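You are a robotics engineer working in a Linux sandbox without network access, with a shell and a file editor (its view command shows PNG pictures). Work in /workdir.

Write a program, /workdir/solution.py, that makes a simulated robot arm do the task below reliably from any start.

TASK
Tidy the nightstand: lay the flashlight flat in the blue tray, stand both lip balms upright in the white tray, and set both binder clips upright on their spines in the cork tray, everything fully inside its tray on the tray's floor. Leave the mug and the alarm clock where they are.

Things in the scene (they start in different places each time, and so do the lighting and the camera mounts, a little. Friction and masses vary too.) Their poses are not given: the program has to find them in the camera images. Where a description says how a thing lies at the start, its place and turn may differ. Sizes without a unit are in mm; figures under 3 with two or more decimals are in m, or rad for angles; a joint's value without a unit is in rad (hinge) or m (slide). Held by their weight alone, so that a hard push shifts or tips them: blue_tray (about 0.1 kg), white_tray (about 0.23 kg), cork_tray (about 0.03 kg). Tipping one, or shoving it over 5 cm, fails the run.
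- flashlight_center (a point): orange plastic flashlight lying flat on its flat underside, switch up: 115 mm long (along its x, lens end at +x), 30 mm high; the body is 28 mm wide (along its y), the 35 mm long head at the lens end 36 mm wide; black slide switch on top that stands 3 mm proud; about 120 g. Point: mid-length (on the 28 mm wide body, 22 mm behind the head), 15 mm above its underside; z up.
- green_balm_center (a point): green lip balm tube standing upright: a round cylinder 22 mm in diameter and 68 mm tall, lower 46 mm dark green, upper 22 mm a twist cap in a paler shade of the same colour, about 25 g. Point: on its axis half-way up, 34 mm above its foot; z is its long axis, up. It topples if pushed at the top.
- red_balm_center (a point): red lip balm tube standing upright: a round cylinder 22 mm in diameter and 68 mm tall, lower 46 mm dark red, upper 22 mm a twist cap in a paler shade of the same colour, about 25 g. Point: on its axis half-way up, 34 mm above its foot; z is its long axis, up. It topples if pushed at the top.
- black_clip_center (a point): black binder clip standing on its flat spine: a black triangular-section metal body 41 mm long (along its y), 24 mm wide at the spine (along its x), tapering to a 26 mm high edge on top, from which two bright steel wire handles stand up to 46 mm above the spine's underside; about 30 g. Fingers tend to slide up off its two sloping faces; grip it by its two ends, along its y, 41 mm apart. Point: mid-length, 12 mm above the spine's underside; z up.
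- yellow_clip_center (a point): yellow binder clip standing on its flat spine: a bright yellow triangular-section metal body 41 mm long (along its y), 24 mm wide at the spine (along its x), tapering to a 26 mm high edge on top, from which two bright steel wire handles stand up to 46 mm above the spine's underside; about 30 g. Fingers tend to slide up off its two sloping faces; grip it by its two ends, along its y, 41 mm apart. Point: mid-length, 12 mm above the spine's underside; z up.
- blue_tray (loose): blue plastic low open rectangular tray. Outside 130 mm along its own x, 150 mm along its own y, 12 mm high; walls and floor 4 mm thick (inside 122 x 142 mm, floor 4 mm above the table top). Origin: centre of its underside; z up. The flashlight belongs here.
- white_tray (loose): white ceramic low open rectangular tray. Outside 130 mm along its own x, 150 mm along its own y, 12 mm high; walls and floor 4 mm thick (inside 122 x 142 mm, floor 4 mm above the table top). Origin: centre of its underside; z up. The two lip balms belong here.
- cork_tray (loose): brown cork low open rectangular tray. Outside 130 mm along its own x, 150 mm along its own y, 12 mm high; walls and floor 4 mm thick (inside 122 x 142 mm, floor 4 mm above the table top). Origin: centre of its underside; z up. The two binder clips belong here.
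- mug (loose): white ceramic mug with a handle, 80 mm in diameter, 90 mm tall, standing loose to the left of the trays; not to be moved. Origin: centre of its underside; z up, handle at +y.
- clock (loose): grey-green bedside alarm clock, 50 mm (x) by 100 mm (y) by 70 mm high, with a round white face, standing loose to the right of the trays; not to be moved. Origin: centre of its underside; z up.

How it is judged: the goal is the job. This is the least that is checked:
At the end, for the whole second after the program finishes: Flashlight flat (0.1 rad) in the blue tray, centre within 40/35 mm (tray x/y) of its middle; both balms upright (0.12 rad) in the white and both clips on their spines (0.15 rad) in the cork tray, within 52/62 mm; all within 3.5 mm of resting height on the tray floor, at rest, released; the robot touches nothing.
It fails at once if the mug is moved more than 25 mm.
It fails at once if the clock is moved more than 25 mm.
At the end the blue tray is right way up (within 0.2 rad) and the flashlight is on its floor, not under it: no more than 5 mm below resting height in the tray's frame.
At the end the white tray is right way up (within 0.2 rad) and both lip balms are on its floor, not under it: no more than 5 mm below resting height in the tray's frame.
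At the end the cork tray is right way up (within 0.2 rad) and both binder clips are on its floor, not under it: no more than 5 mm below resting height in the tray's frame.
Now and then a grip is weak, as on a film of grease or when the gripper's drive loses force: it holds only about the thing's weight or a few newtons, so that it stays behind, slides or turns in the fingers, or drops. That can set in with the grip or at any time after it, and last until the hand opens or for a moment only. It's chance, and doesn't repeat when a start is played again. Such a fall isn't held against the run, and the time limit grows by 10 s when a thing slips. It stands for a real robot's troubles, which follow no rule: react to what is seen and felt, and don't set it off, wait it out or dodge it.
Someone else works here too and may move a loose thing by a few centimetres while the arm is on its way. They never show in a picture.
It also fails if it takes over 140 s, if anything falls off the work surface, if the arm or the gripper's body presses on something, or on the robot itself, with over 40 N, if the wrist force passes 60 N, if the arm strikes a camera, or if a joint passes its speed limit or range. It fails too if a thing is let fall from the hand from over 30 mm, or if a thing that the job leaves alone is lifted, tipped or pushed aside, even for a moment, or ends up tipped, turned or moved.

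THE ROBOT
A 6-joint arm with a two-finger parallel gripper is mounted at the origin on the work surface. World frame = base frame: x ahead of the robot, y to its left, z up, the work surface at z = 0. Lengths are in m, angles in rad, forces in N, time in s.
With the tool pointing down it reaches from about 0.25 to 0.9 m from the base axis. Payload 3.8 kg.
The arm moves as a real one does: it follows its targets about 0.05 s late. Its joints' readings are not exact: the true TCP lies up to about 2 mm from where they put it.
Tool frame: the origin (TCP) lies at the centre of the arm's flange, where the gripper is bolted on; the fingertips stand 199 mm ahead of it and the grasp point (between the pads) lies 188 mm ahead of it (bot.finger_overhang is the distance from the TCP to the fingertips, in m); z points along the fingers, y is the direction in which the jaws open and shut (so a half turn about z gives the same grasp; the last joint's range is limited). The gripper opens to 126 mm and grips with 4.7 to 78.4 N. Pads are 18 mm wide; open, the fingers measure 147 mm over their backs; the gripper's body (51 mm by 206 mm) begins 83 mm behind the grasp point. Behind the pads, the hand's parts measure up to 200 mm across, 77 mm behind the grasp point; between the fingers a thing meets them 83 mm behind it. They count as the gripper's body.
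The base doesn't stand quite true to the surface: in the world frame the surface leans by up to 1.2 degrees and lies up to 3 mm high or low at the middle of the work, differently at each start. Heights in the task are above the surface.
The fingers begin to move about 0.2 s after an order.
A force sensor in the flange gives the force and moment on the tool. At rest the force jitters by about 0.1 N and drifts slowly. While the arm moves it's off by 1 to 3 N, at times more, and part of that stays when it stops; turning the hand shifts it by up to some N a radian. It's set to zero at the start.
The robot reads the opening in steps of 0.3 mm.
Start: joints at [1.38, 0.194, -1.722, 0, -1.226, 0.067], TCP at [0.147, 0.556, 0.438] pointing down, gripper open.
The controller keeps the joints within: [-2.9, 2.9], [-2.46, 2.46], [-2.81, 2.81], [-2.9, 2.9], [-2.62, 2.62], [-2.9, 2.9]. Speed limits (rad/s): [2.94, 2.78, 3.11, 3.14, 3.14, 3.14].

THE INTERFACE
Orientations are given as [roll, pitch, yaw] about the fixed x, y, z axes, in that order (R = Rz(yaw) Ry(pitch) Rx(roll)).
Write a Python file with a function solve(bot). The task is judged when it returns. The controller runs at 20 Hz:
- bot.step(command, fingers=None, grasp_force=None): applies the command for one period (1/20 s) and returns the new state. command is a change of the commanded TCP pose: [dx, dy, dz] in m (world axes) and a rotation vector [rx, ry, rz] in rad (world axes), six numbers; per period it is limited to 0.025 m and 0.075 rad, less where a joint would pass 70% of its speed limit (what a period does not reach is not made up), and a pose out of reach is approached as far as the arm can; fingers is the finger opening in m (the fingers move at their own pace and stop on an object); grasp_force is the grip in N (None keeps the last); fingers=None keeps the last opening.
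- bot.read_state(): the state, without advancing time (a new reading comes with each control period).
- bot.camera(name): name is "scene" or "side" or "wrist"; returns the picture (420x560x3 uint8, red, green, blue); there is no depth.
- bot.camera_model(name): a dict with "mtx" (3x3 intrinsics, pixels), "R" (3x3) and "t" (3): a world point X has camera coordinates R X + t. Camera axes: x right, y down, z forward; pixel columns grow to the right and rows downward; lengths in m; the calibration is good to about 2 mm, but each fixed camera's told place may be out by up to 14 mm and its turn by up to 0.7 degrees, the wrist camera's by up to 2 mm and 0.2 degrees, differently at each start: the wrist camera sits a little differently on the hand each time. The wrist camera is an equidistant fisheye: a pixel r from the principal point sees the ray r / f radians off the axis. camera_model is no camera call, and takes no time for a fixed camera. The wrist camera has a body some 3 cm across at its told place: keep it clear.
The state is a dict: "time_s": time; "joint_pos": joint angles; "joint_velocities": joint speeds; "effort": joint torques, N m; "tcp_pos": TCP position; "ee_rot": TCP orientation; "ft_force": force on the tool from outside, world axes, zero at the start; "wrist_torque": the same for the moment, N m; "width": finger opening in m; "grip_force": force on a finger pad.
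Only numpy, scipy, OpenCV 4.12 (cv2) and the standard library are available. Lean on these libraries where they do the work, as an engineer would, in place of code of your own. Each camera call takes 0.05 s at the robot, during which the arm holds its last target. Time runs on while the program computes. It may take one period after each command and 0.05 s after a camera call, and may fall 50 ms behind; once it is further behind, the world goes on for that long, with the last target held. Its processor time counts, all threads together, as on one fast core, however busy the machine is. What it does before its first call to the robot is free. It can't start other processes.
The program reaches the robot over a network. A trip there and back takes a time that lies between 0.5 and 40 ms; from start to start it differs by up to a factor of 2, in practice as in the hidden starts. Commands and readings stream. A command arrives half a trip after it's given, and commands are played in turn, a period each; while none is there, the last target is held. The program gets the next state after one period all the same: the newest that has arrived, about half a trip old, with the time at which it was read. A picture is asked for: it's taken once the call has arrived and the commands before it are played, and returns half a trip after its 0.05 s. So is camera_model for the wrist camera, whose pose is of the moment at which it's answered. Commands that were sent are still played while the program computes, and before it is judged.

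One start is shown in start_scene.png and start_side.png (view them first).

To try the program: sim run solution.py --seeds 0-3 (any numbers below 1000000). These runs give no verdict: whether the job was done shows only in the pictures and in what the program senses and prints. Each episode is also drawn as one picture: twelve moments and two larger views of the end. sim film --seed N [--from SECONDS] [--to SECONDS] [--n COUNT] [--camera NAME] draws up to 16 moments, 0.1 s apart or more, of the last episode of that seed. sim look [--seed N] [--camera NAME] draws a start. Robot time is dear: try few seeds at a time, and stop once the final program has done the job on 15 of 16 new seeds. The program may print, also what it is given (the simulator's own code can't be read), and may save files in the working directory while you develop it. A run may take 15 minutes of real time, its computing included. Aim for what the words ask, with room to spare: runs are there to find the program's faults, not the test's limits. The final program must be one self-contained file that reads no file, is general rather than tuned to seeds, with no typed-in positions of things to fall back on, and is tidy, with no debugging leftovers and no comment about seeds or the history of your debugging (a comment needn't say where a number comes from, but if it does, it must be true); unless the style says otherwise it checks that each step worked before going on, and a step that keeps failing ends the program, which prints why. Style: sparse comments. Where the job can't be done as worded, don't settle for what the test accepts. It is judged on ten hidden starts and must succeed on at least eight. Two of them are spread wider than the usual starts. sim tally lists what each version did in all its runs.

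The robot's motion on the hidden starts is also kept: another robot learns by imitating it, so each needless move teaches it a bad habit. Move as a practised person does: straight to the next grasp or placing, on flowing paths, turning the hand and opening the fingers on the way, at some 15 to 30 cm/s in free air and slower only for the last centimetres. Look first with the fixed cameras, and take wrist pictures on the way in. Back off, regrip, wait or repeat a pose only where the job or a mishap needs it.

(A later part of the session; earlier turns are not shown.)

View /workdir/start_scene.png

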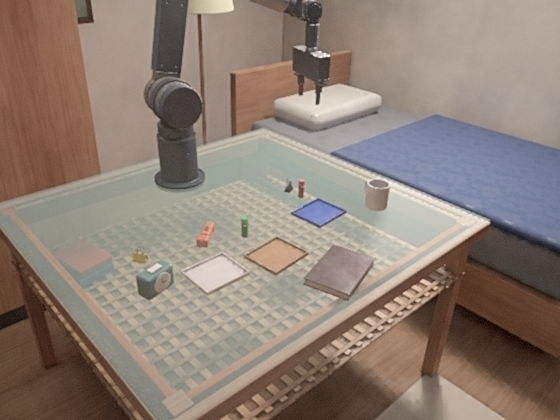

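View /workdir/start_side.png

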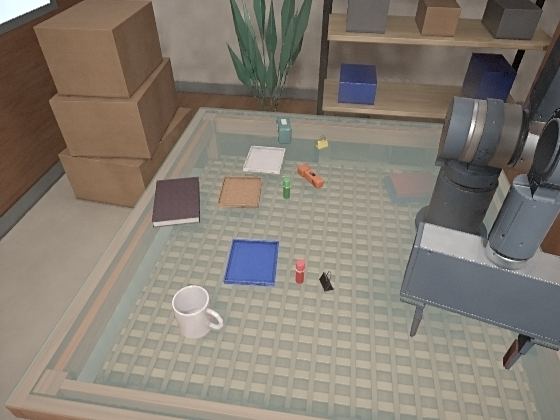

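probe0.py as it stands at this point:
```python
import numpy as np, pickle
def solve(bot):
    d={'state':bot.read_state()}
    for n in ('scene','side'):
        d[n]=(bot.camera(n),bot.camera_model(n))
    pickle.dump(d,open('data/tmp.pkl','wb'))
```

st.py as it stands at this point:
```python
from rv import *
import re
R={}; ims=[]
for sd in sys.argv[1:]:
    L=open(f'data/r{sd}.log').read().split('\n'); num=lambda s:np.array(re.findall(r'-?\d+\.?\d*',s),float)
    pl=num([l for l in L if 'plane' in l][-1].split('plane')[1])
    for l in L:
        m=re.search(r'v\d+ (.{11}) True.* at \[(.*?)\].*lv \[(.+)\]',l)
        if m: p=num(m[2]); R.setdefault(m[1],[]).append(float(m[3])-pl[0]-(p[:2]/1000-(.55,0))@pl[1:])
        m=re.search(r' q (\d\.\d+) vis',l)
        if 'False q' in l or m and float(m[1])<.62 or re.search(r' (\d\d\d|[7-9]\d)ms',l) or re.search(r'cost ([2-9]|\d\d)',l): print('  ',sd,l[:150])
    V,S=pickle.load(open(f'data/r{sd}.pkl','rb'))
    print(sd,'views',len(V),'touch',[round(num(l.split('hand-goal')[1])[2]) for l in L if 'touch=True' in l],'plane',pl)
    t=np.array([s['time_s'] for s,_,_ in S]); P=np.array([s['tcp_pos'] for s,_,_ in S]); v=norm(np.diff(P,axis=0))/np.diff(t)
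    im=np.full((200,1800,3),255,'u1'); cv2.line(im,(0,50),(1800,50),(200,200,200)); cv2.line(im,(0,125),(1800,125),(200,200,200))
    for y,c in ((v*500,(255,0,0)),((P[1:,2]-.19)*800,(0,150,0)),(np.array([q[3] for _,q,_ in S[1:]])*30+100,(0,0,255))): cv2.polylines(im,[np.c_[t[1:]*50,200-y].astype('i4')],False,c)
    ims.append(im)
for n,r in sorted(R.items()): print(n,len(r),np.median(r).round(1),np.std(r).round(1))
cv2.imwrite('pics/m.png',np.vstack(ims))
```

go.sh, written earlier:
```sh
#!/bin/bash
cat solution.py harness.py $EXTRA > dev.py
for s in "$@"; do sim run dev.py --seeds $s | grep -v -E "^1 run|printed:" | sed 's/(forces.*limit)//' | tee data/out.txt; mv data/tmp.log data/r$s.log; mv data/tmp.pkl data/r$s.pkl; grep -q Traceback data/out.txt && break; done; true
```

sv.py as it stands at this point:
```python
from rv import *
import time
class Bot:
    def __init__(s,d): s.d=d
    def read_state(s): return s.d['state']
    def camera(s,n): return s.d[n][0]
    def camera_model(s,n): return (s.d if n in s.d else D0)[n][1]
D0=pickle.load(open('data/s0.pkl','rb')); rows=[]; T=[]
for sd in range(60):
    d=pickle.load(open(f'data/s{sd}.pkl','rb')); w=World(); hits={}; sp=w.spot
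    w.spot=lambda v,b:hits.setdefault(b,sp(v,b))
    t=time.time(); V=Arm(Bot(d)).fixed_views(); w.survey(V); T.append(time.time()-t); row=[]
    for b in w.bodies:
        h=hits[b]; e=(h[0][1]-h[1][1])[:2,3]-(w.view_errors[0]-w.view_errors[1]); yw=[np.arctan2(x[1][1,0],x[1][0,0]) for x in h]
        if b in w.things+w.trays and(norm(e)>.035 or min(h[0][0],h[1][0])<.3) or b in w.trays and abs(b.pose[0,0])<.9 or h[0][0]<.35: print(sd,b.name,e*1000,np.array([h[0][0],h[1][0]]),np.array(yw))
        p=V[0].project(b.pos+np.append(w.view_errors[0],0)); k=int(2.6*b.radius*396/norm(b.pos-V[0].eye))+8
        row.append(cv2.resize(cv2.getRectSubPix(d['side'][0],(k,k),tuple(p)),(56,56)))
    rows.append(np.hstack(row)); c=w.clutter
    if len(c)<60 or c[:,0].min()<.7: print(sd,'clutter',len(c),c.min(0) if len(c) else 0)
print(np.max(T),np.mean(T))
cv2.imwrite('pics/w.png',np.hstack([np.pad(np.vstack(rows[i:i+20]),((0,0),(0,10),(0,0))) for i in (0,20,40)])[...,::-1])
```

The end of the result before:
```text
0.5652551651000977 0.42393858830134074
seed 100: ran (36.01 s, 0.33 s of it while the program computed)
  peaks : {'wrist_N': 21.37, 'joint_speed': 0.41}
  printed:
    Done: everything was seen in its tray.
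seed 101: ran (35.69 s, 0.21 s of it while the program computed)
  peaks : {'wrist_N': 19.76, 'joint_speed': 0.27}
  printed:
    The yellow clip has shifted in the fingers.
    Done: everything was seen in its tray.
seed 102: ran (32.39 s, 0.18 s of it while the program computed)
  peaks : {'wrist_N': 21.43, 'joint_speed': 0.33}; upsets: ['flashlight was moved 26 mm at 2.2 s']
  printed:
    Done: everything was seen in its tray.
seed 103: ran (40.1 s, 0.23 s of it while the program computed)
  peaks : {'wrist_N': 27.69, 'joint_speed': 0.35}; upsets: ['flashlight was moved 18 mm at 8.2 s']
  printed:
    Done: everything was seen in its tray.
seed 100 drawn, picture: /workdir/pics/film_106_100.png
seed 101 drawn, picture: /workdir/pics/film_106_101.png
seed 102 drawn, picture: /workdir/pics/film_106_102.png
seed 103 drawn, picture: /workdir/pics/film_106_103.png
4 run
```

```bash
cd /workdir; for r in 104-107 108-111 112-115; do sim run solution.py --seeds $r | sed 's/(forces.*limit)//' | grep -v -E "drawn|printed" | tee data/o.txt; grep -q -i "stopped" data/o.txt && break; done
cat > ends.py <<'E'
import cv2,glob,sys,os,numpy as np
a=int(sys.argv[1])
for j in (0,1):
    o=[]
    for s in range(a+8*j,a+8*j+8):
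        f=glob.glob(f'pics/film_*_{s}.png')
        if not f: o.append(np.zeros((450,900,3),'u1')); continue
        im=cv2.imread(max(f,key=os.path.getmtime))[675:]; x=np.hstack([im[:,190:490],cv2.resize(im[100:370,690:1050],(600,450),interpolation=cv2.INTER_CUBIC)]); cv2.putText(x,str(s),(5,440),0,1,(0,255,255),2); o.append(x)
    cv2.imwrite(f'pics/e{j}.png',np.vstack([np.hstack(o[i:i+2]) for i in range(0,8,2)]))
E
python3 ends.py 100
```

View /workdir/pics/e0.png

View /workdir/pics/e1.png

```text
seed 104: ran (33.49 s, 0.19 s of it while the program computed)
  peaks : {'wrist_N': 29.1, 'joint_speed': 0.38}
    Done: everything was seen in its tray.
seed 105: ran (35.13 s, 0.22 s of it while the program computed)
  peaks : {'wrist_N': 23.03, 'joint_speed': 0.42}; upsets: ['flashlight was moved 29 mm at 20.2 s']
    Done: everything was seen in its tray.
seed 106: ran (31.63 s, 0.21 s of it while the program computed)
  peaks : {'wrist_N': 20.91, 'joint_speed': 0.45}
    Done: everything was seen in its tray.
seed 107: ran (34.89 s, 0.28 s of it while the program computed)
  peaks : {'wrist_N': 29.73, 'joint_speed': 0.32}
    Done: everything was seen in its tray.
4 run
seed 108: ran (36.51 s, 0.3 s of it while the program computed)
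  peaks : {'wrist_N': 31.58, 'joint_speed': 0.44}; upsets: ['flashlight was moved 27 mm at 7.1 s']
    Done: everything was seen in its tray.
seed 109: ran (35.03 s, 0.27 s of it while the program computed)
  peaks : {'wrist_N': 19.97, 'joint_speed': 0.42}
    The flashlight has shifted in the fingers.
    Done: everything was seen in its tray.
seed 110: ran (33.16 s, 0.17 s of it while the program computed)
  peaks : {'wrist_N': 27.92, 'joint_speed': 0.35}
    Done: everything was seen in its tray.
seed 111: ran (33.98 s, 0.18 s of it while the program computed)
  peaks : {'wrist_N': 25.46, 'joint_speed': 0.43}
    Done: everything was seen in its tray.
4 run
seed 112: ran (36.28 s, 0.33 s of it while the program computed)
  peaks : {'wrist_N': 24.66, 'joint_speed': 0.37}
    Trouble with the yellow clip: it slipped.
    Done: everything was seen in its tray.
seed 113: ran (31.9 s, 0.38 s of it while the program computed)
  peaks : {'wrist_N': 27.59, 'joint_speed': 0.39}
    Done: everything was seen in its tray.
seed 114: ran (31.98 s, 0.5 s of it while the program computed)
  peaks : {'wrist_N': 28.06, 'joint_speed': 0.33}
    Done: everything was seen in its tray.
seed 115: ran (37.0 s, 0.18 s of it while the program computed)
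  peaks : {'wrist_N': 20.25, 'joint_speed': 0.45}
    Trouble with the flashlight: it slipped.
    Done: everything was seen in its tray.
4 run
```

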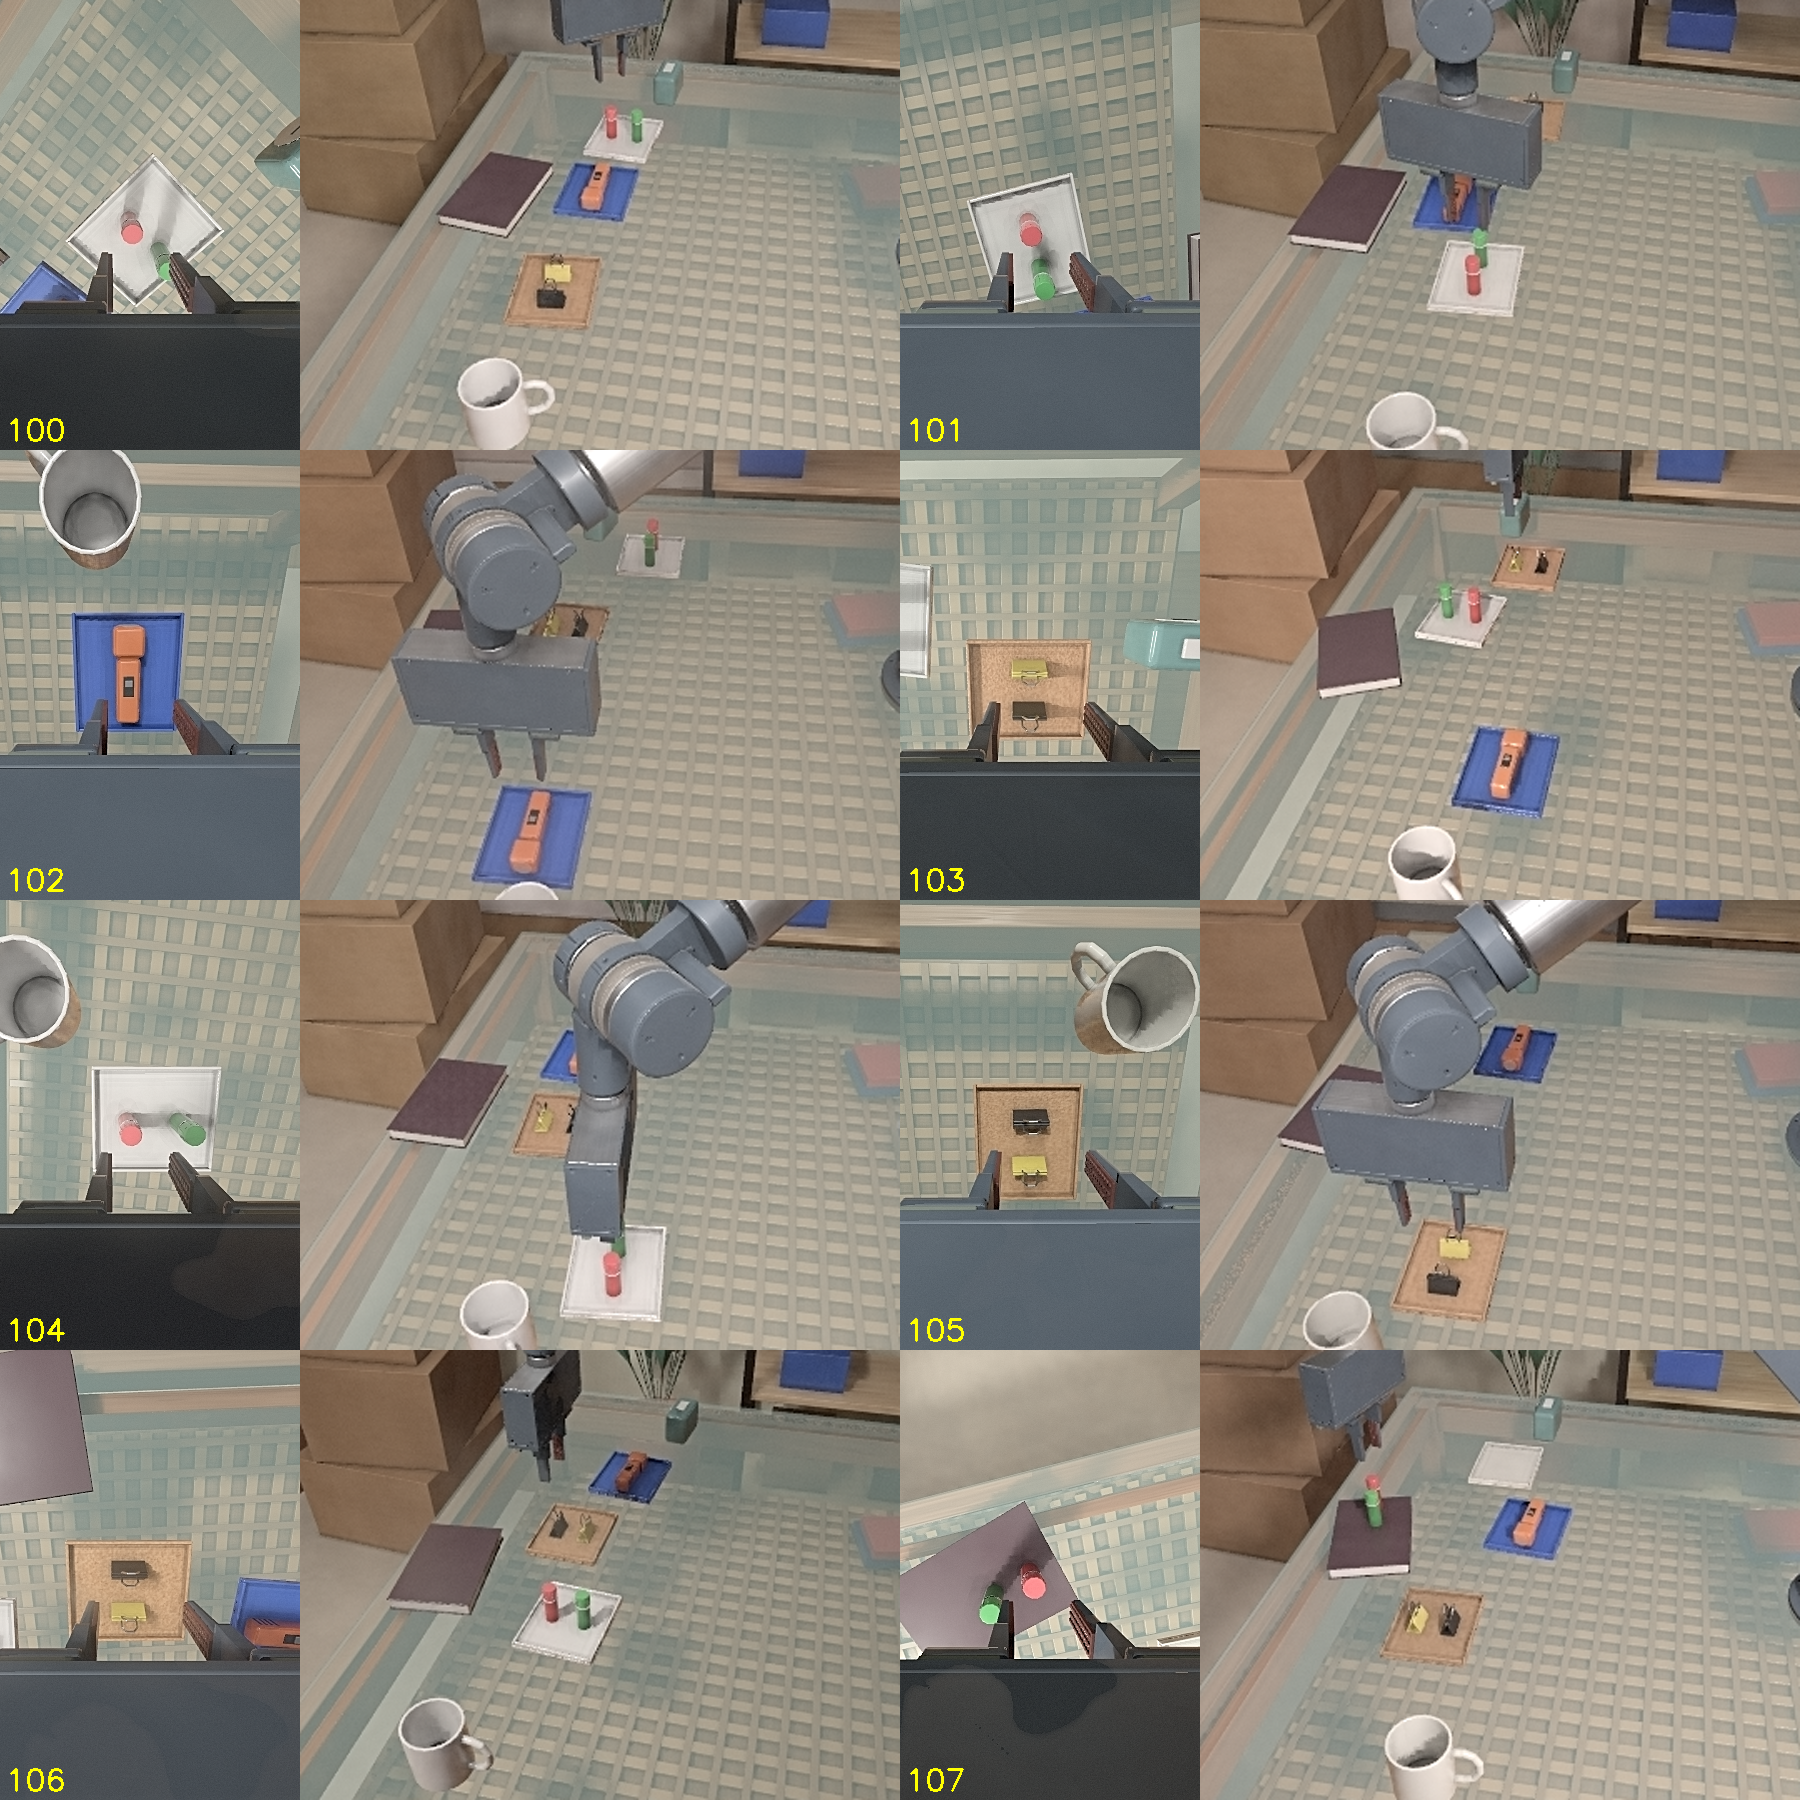

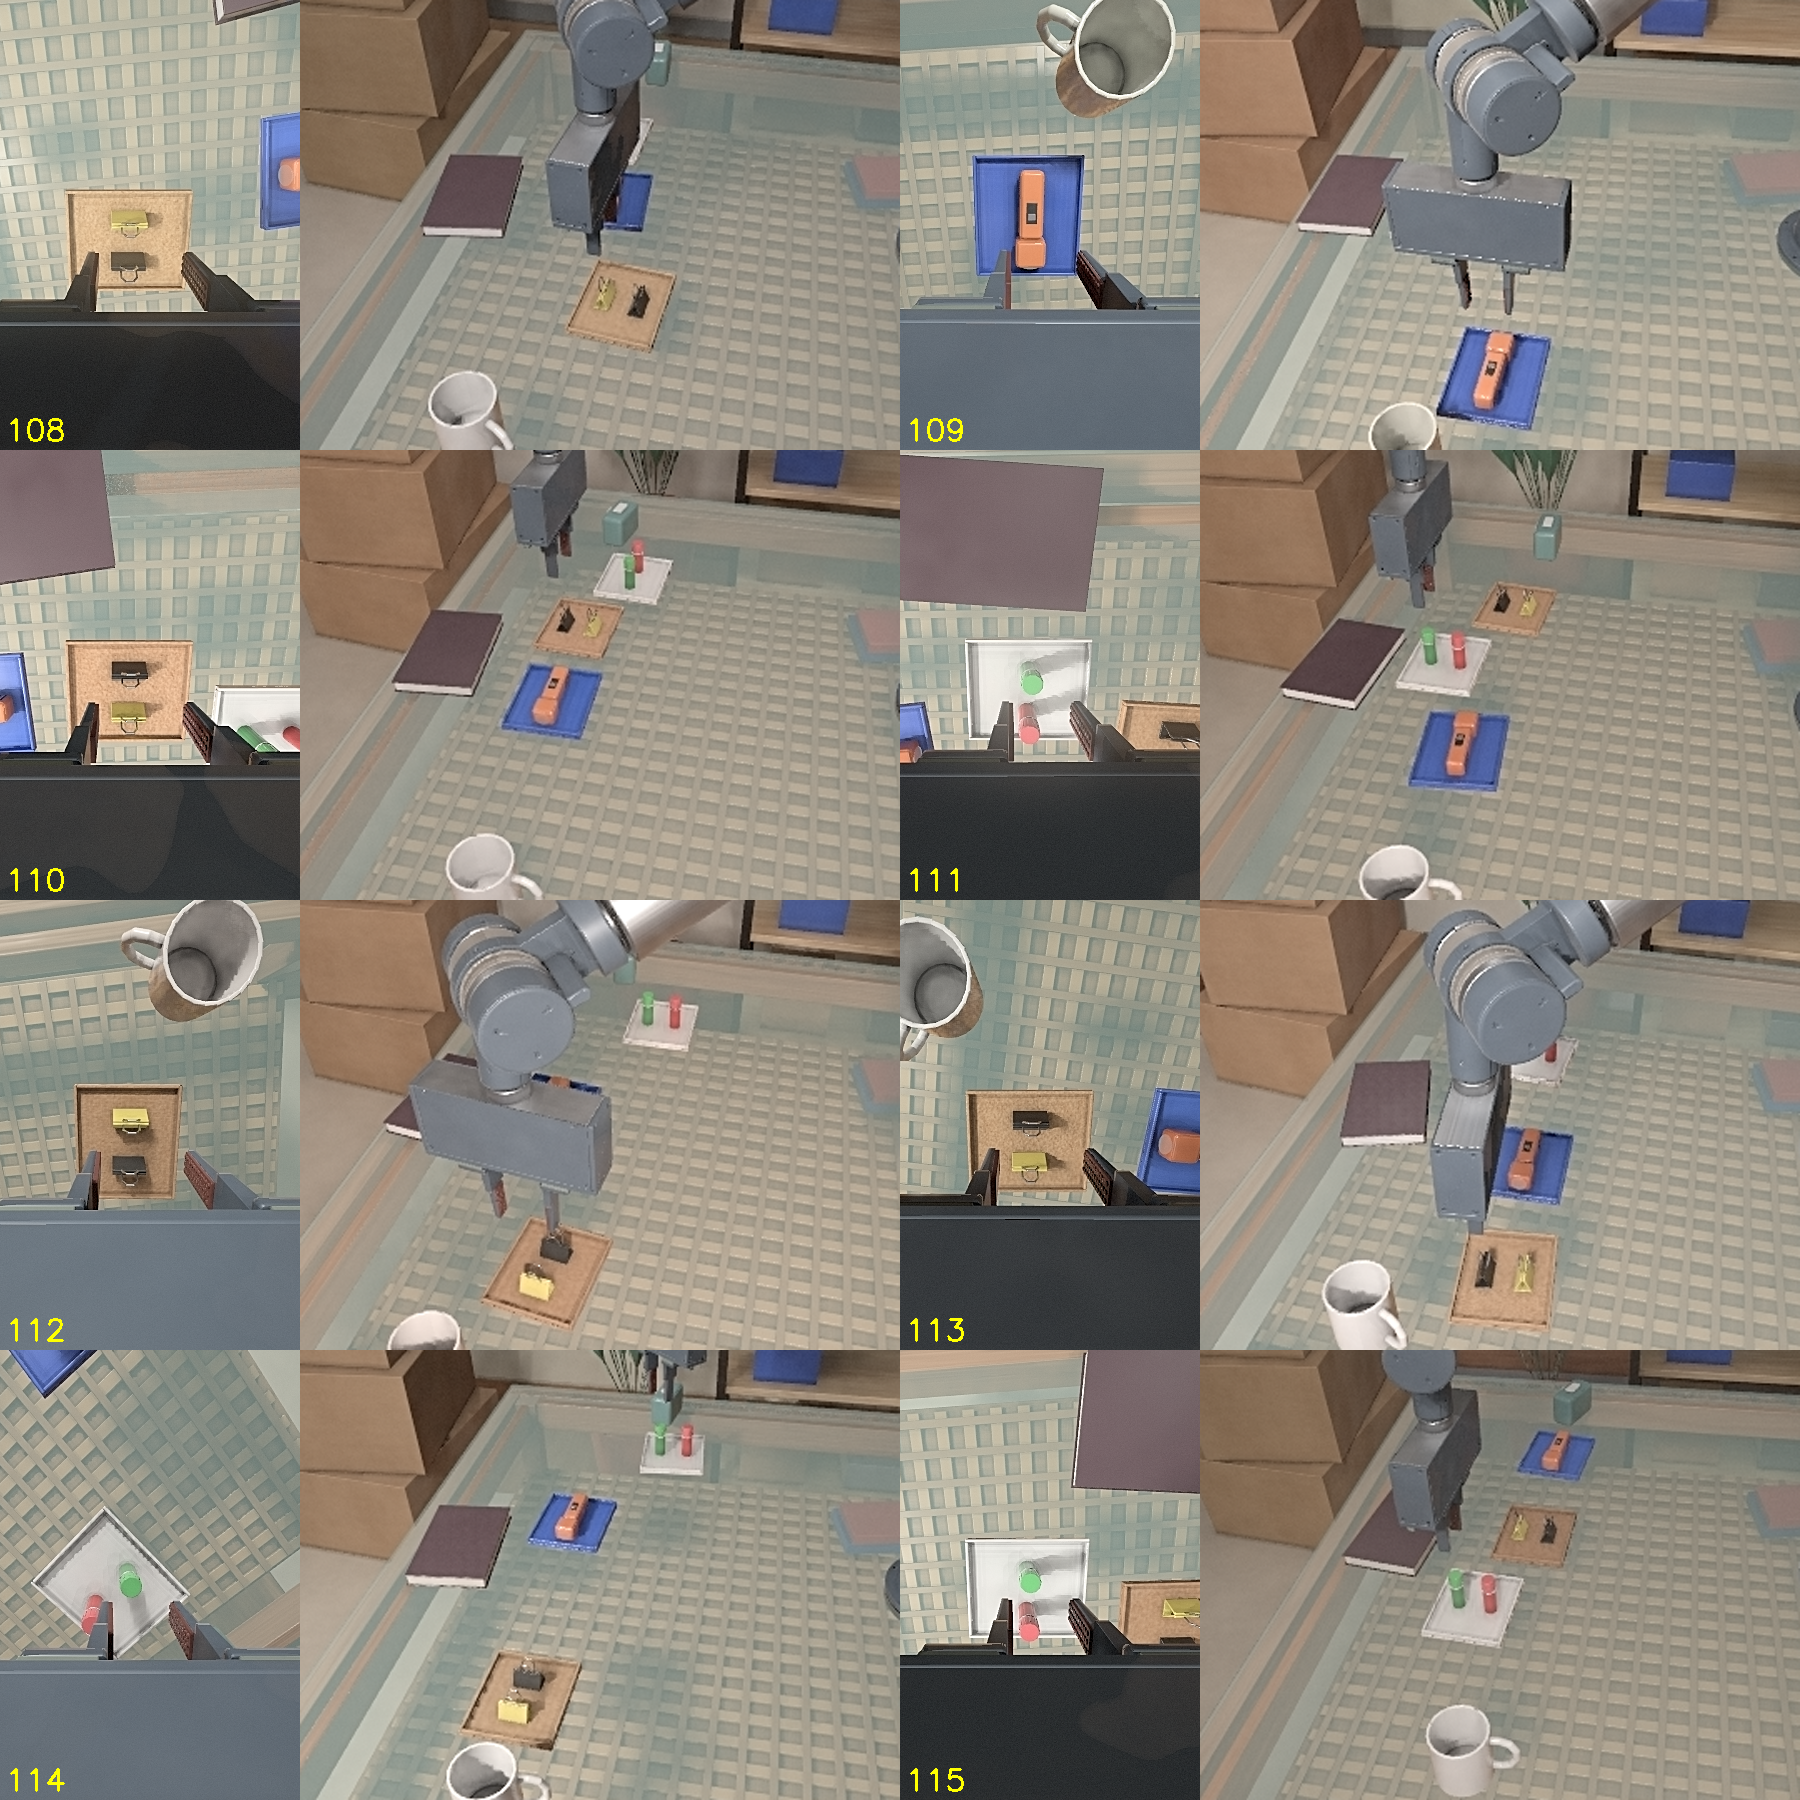

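```bash
cd /workdir; export OPENBLAS_NUM_THREADS=1; sim run probe0.py --seeds 107 >/dev/null; mv data/tmp.pkl data/s60.pkl; cp solution.py data/v1.py; python3 - <<'E'
exec(open('sv.py').read().split("for sd in")[0])
d=pickle.load(open('data/s60.pkl','rb')); V=Arm(Bot(d)).fixed_views(); w=World(); b=w.trays[1]
for xy in likely_spots(V,b,lambda p:1)+[np.array([.66,-.27])]: print(xy,[search(v,b,xy,.055,np.concatenate(b.standing()),0)[0] for v in V])
g=lambda a:np.repeat(np.clip(128+a*127,0,255).astype('u1')[...,None],3,2)
cv2.imwrite('pics/w.png',np.vstack([np.hstack([d[n][0],g(b.match(v.features-v.glass)),g(off_glass(v.features-v.glass)/2)]) for n,v in zip(('side','scene'),V)])[...,::-1]); print([v.glass for v in V])
E
./go.sh 103; python3 st.py 103 | head -12; grep -E "GOAL|PICK" data/r103.log
```

View /workdir/pics/w.png

```text
[0.81 0.01] [0.1321306824684143, 0.6387680530548095]
[ 0.84 -0.1 ] [0.018830129504203798, 0.6494112968444824]
[ 0.66 -0.27] [0.536048412322998, 0.004526263102889061]
[array([ 0.02, -0.07,  5.08], dtype=float32), array([ 0.02, -0.06,  5.23], dtype=float32)]
seed 103: ran (40.0 s, 0.42 s of it while the program computed)
  peaks : {'wrist_N': 27.56, 'joint_speed': 0.35}; upsets: ['flashlight was moved 18 mm at 8.3 s']
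     38.59 >>> Done: everything was seen in its tray.
    END flashlight:12 green balm:18 red balm:23 yellow clip:22 black clip:22
seed 103 drawn, picture: /workdir/pics/film_120_103.png
   103  27.72 GOAL [ 0.497  0.379  0.019 -1.103  0.   ] open 0.063 cost 5.24
103 views 26 touch [12, 11, 10, 15] plane [-1.22  6.49  1.73]
black clip  7 -1.3 0.7
blue tray   4 0.6 0.4
cork tray   6 0.4 2.0
flashlight  4 -2.8 2.4
green balm  3 0.8 0.8
red balm    5 1.0 0.9
white tray  6 -0.6 0.4
yellow clip 4 -0.1 1.1
  2.45 GOAL [0.39  0.214 0.042 1.309 0.   ] open 0.044 cost 0.10
  3.65 PICKED red balm w 0.0215 f 10.0
  5.89 GOAL [ 0.662 -0.119  0.036  1.19  -0.002] open 0.042 cost 0.19
  8.69 GOAL [ 0.45  -0.163  0.04   1.309  0.   ] open 0.044 cost 0.41
  9.79 PICKED green balm w 0.0215 f 10.0
 11.46 GOAL [ 0.718 -0.126  0.037  1.19  -0.002] open 0.042 cost 0.89
 14.81 GOAL [ 0.425 -0.101  0.018  0.123  0.   ] open 0.063 cost 0.03
 15.96 PICKED black clip w 0.0409 f 10.0
 17.55 GOAL [ 0.569 -0.312  0.014 -0.015 -0.002] open 0.061 cost -0.06
 21.10 GOAL [ 0.446 -0.409  0.018 -1.601  0.   ] open 0.050 cost 0.14
 22.15 PICKED flashlight w 0.0278 f 15.0
 25.02 GOAL [ 0.526  0.233  0.015 -1.594 -0.002] open 0.048 cost 0.49
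 27.72 GOAL [ 0.497  0.379  0.019 -1.103  0.   ] open 0.063 cost 5.24
 33.47 PICKED yellow clip w 0.0409 f 10.0
 36.68 GOAL [ 0.623 -0.313  0.013 -0.013 -0.002] open 0.061 cost 0.43
```

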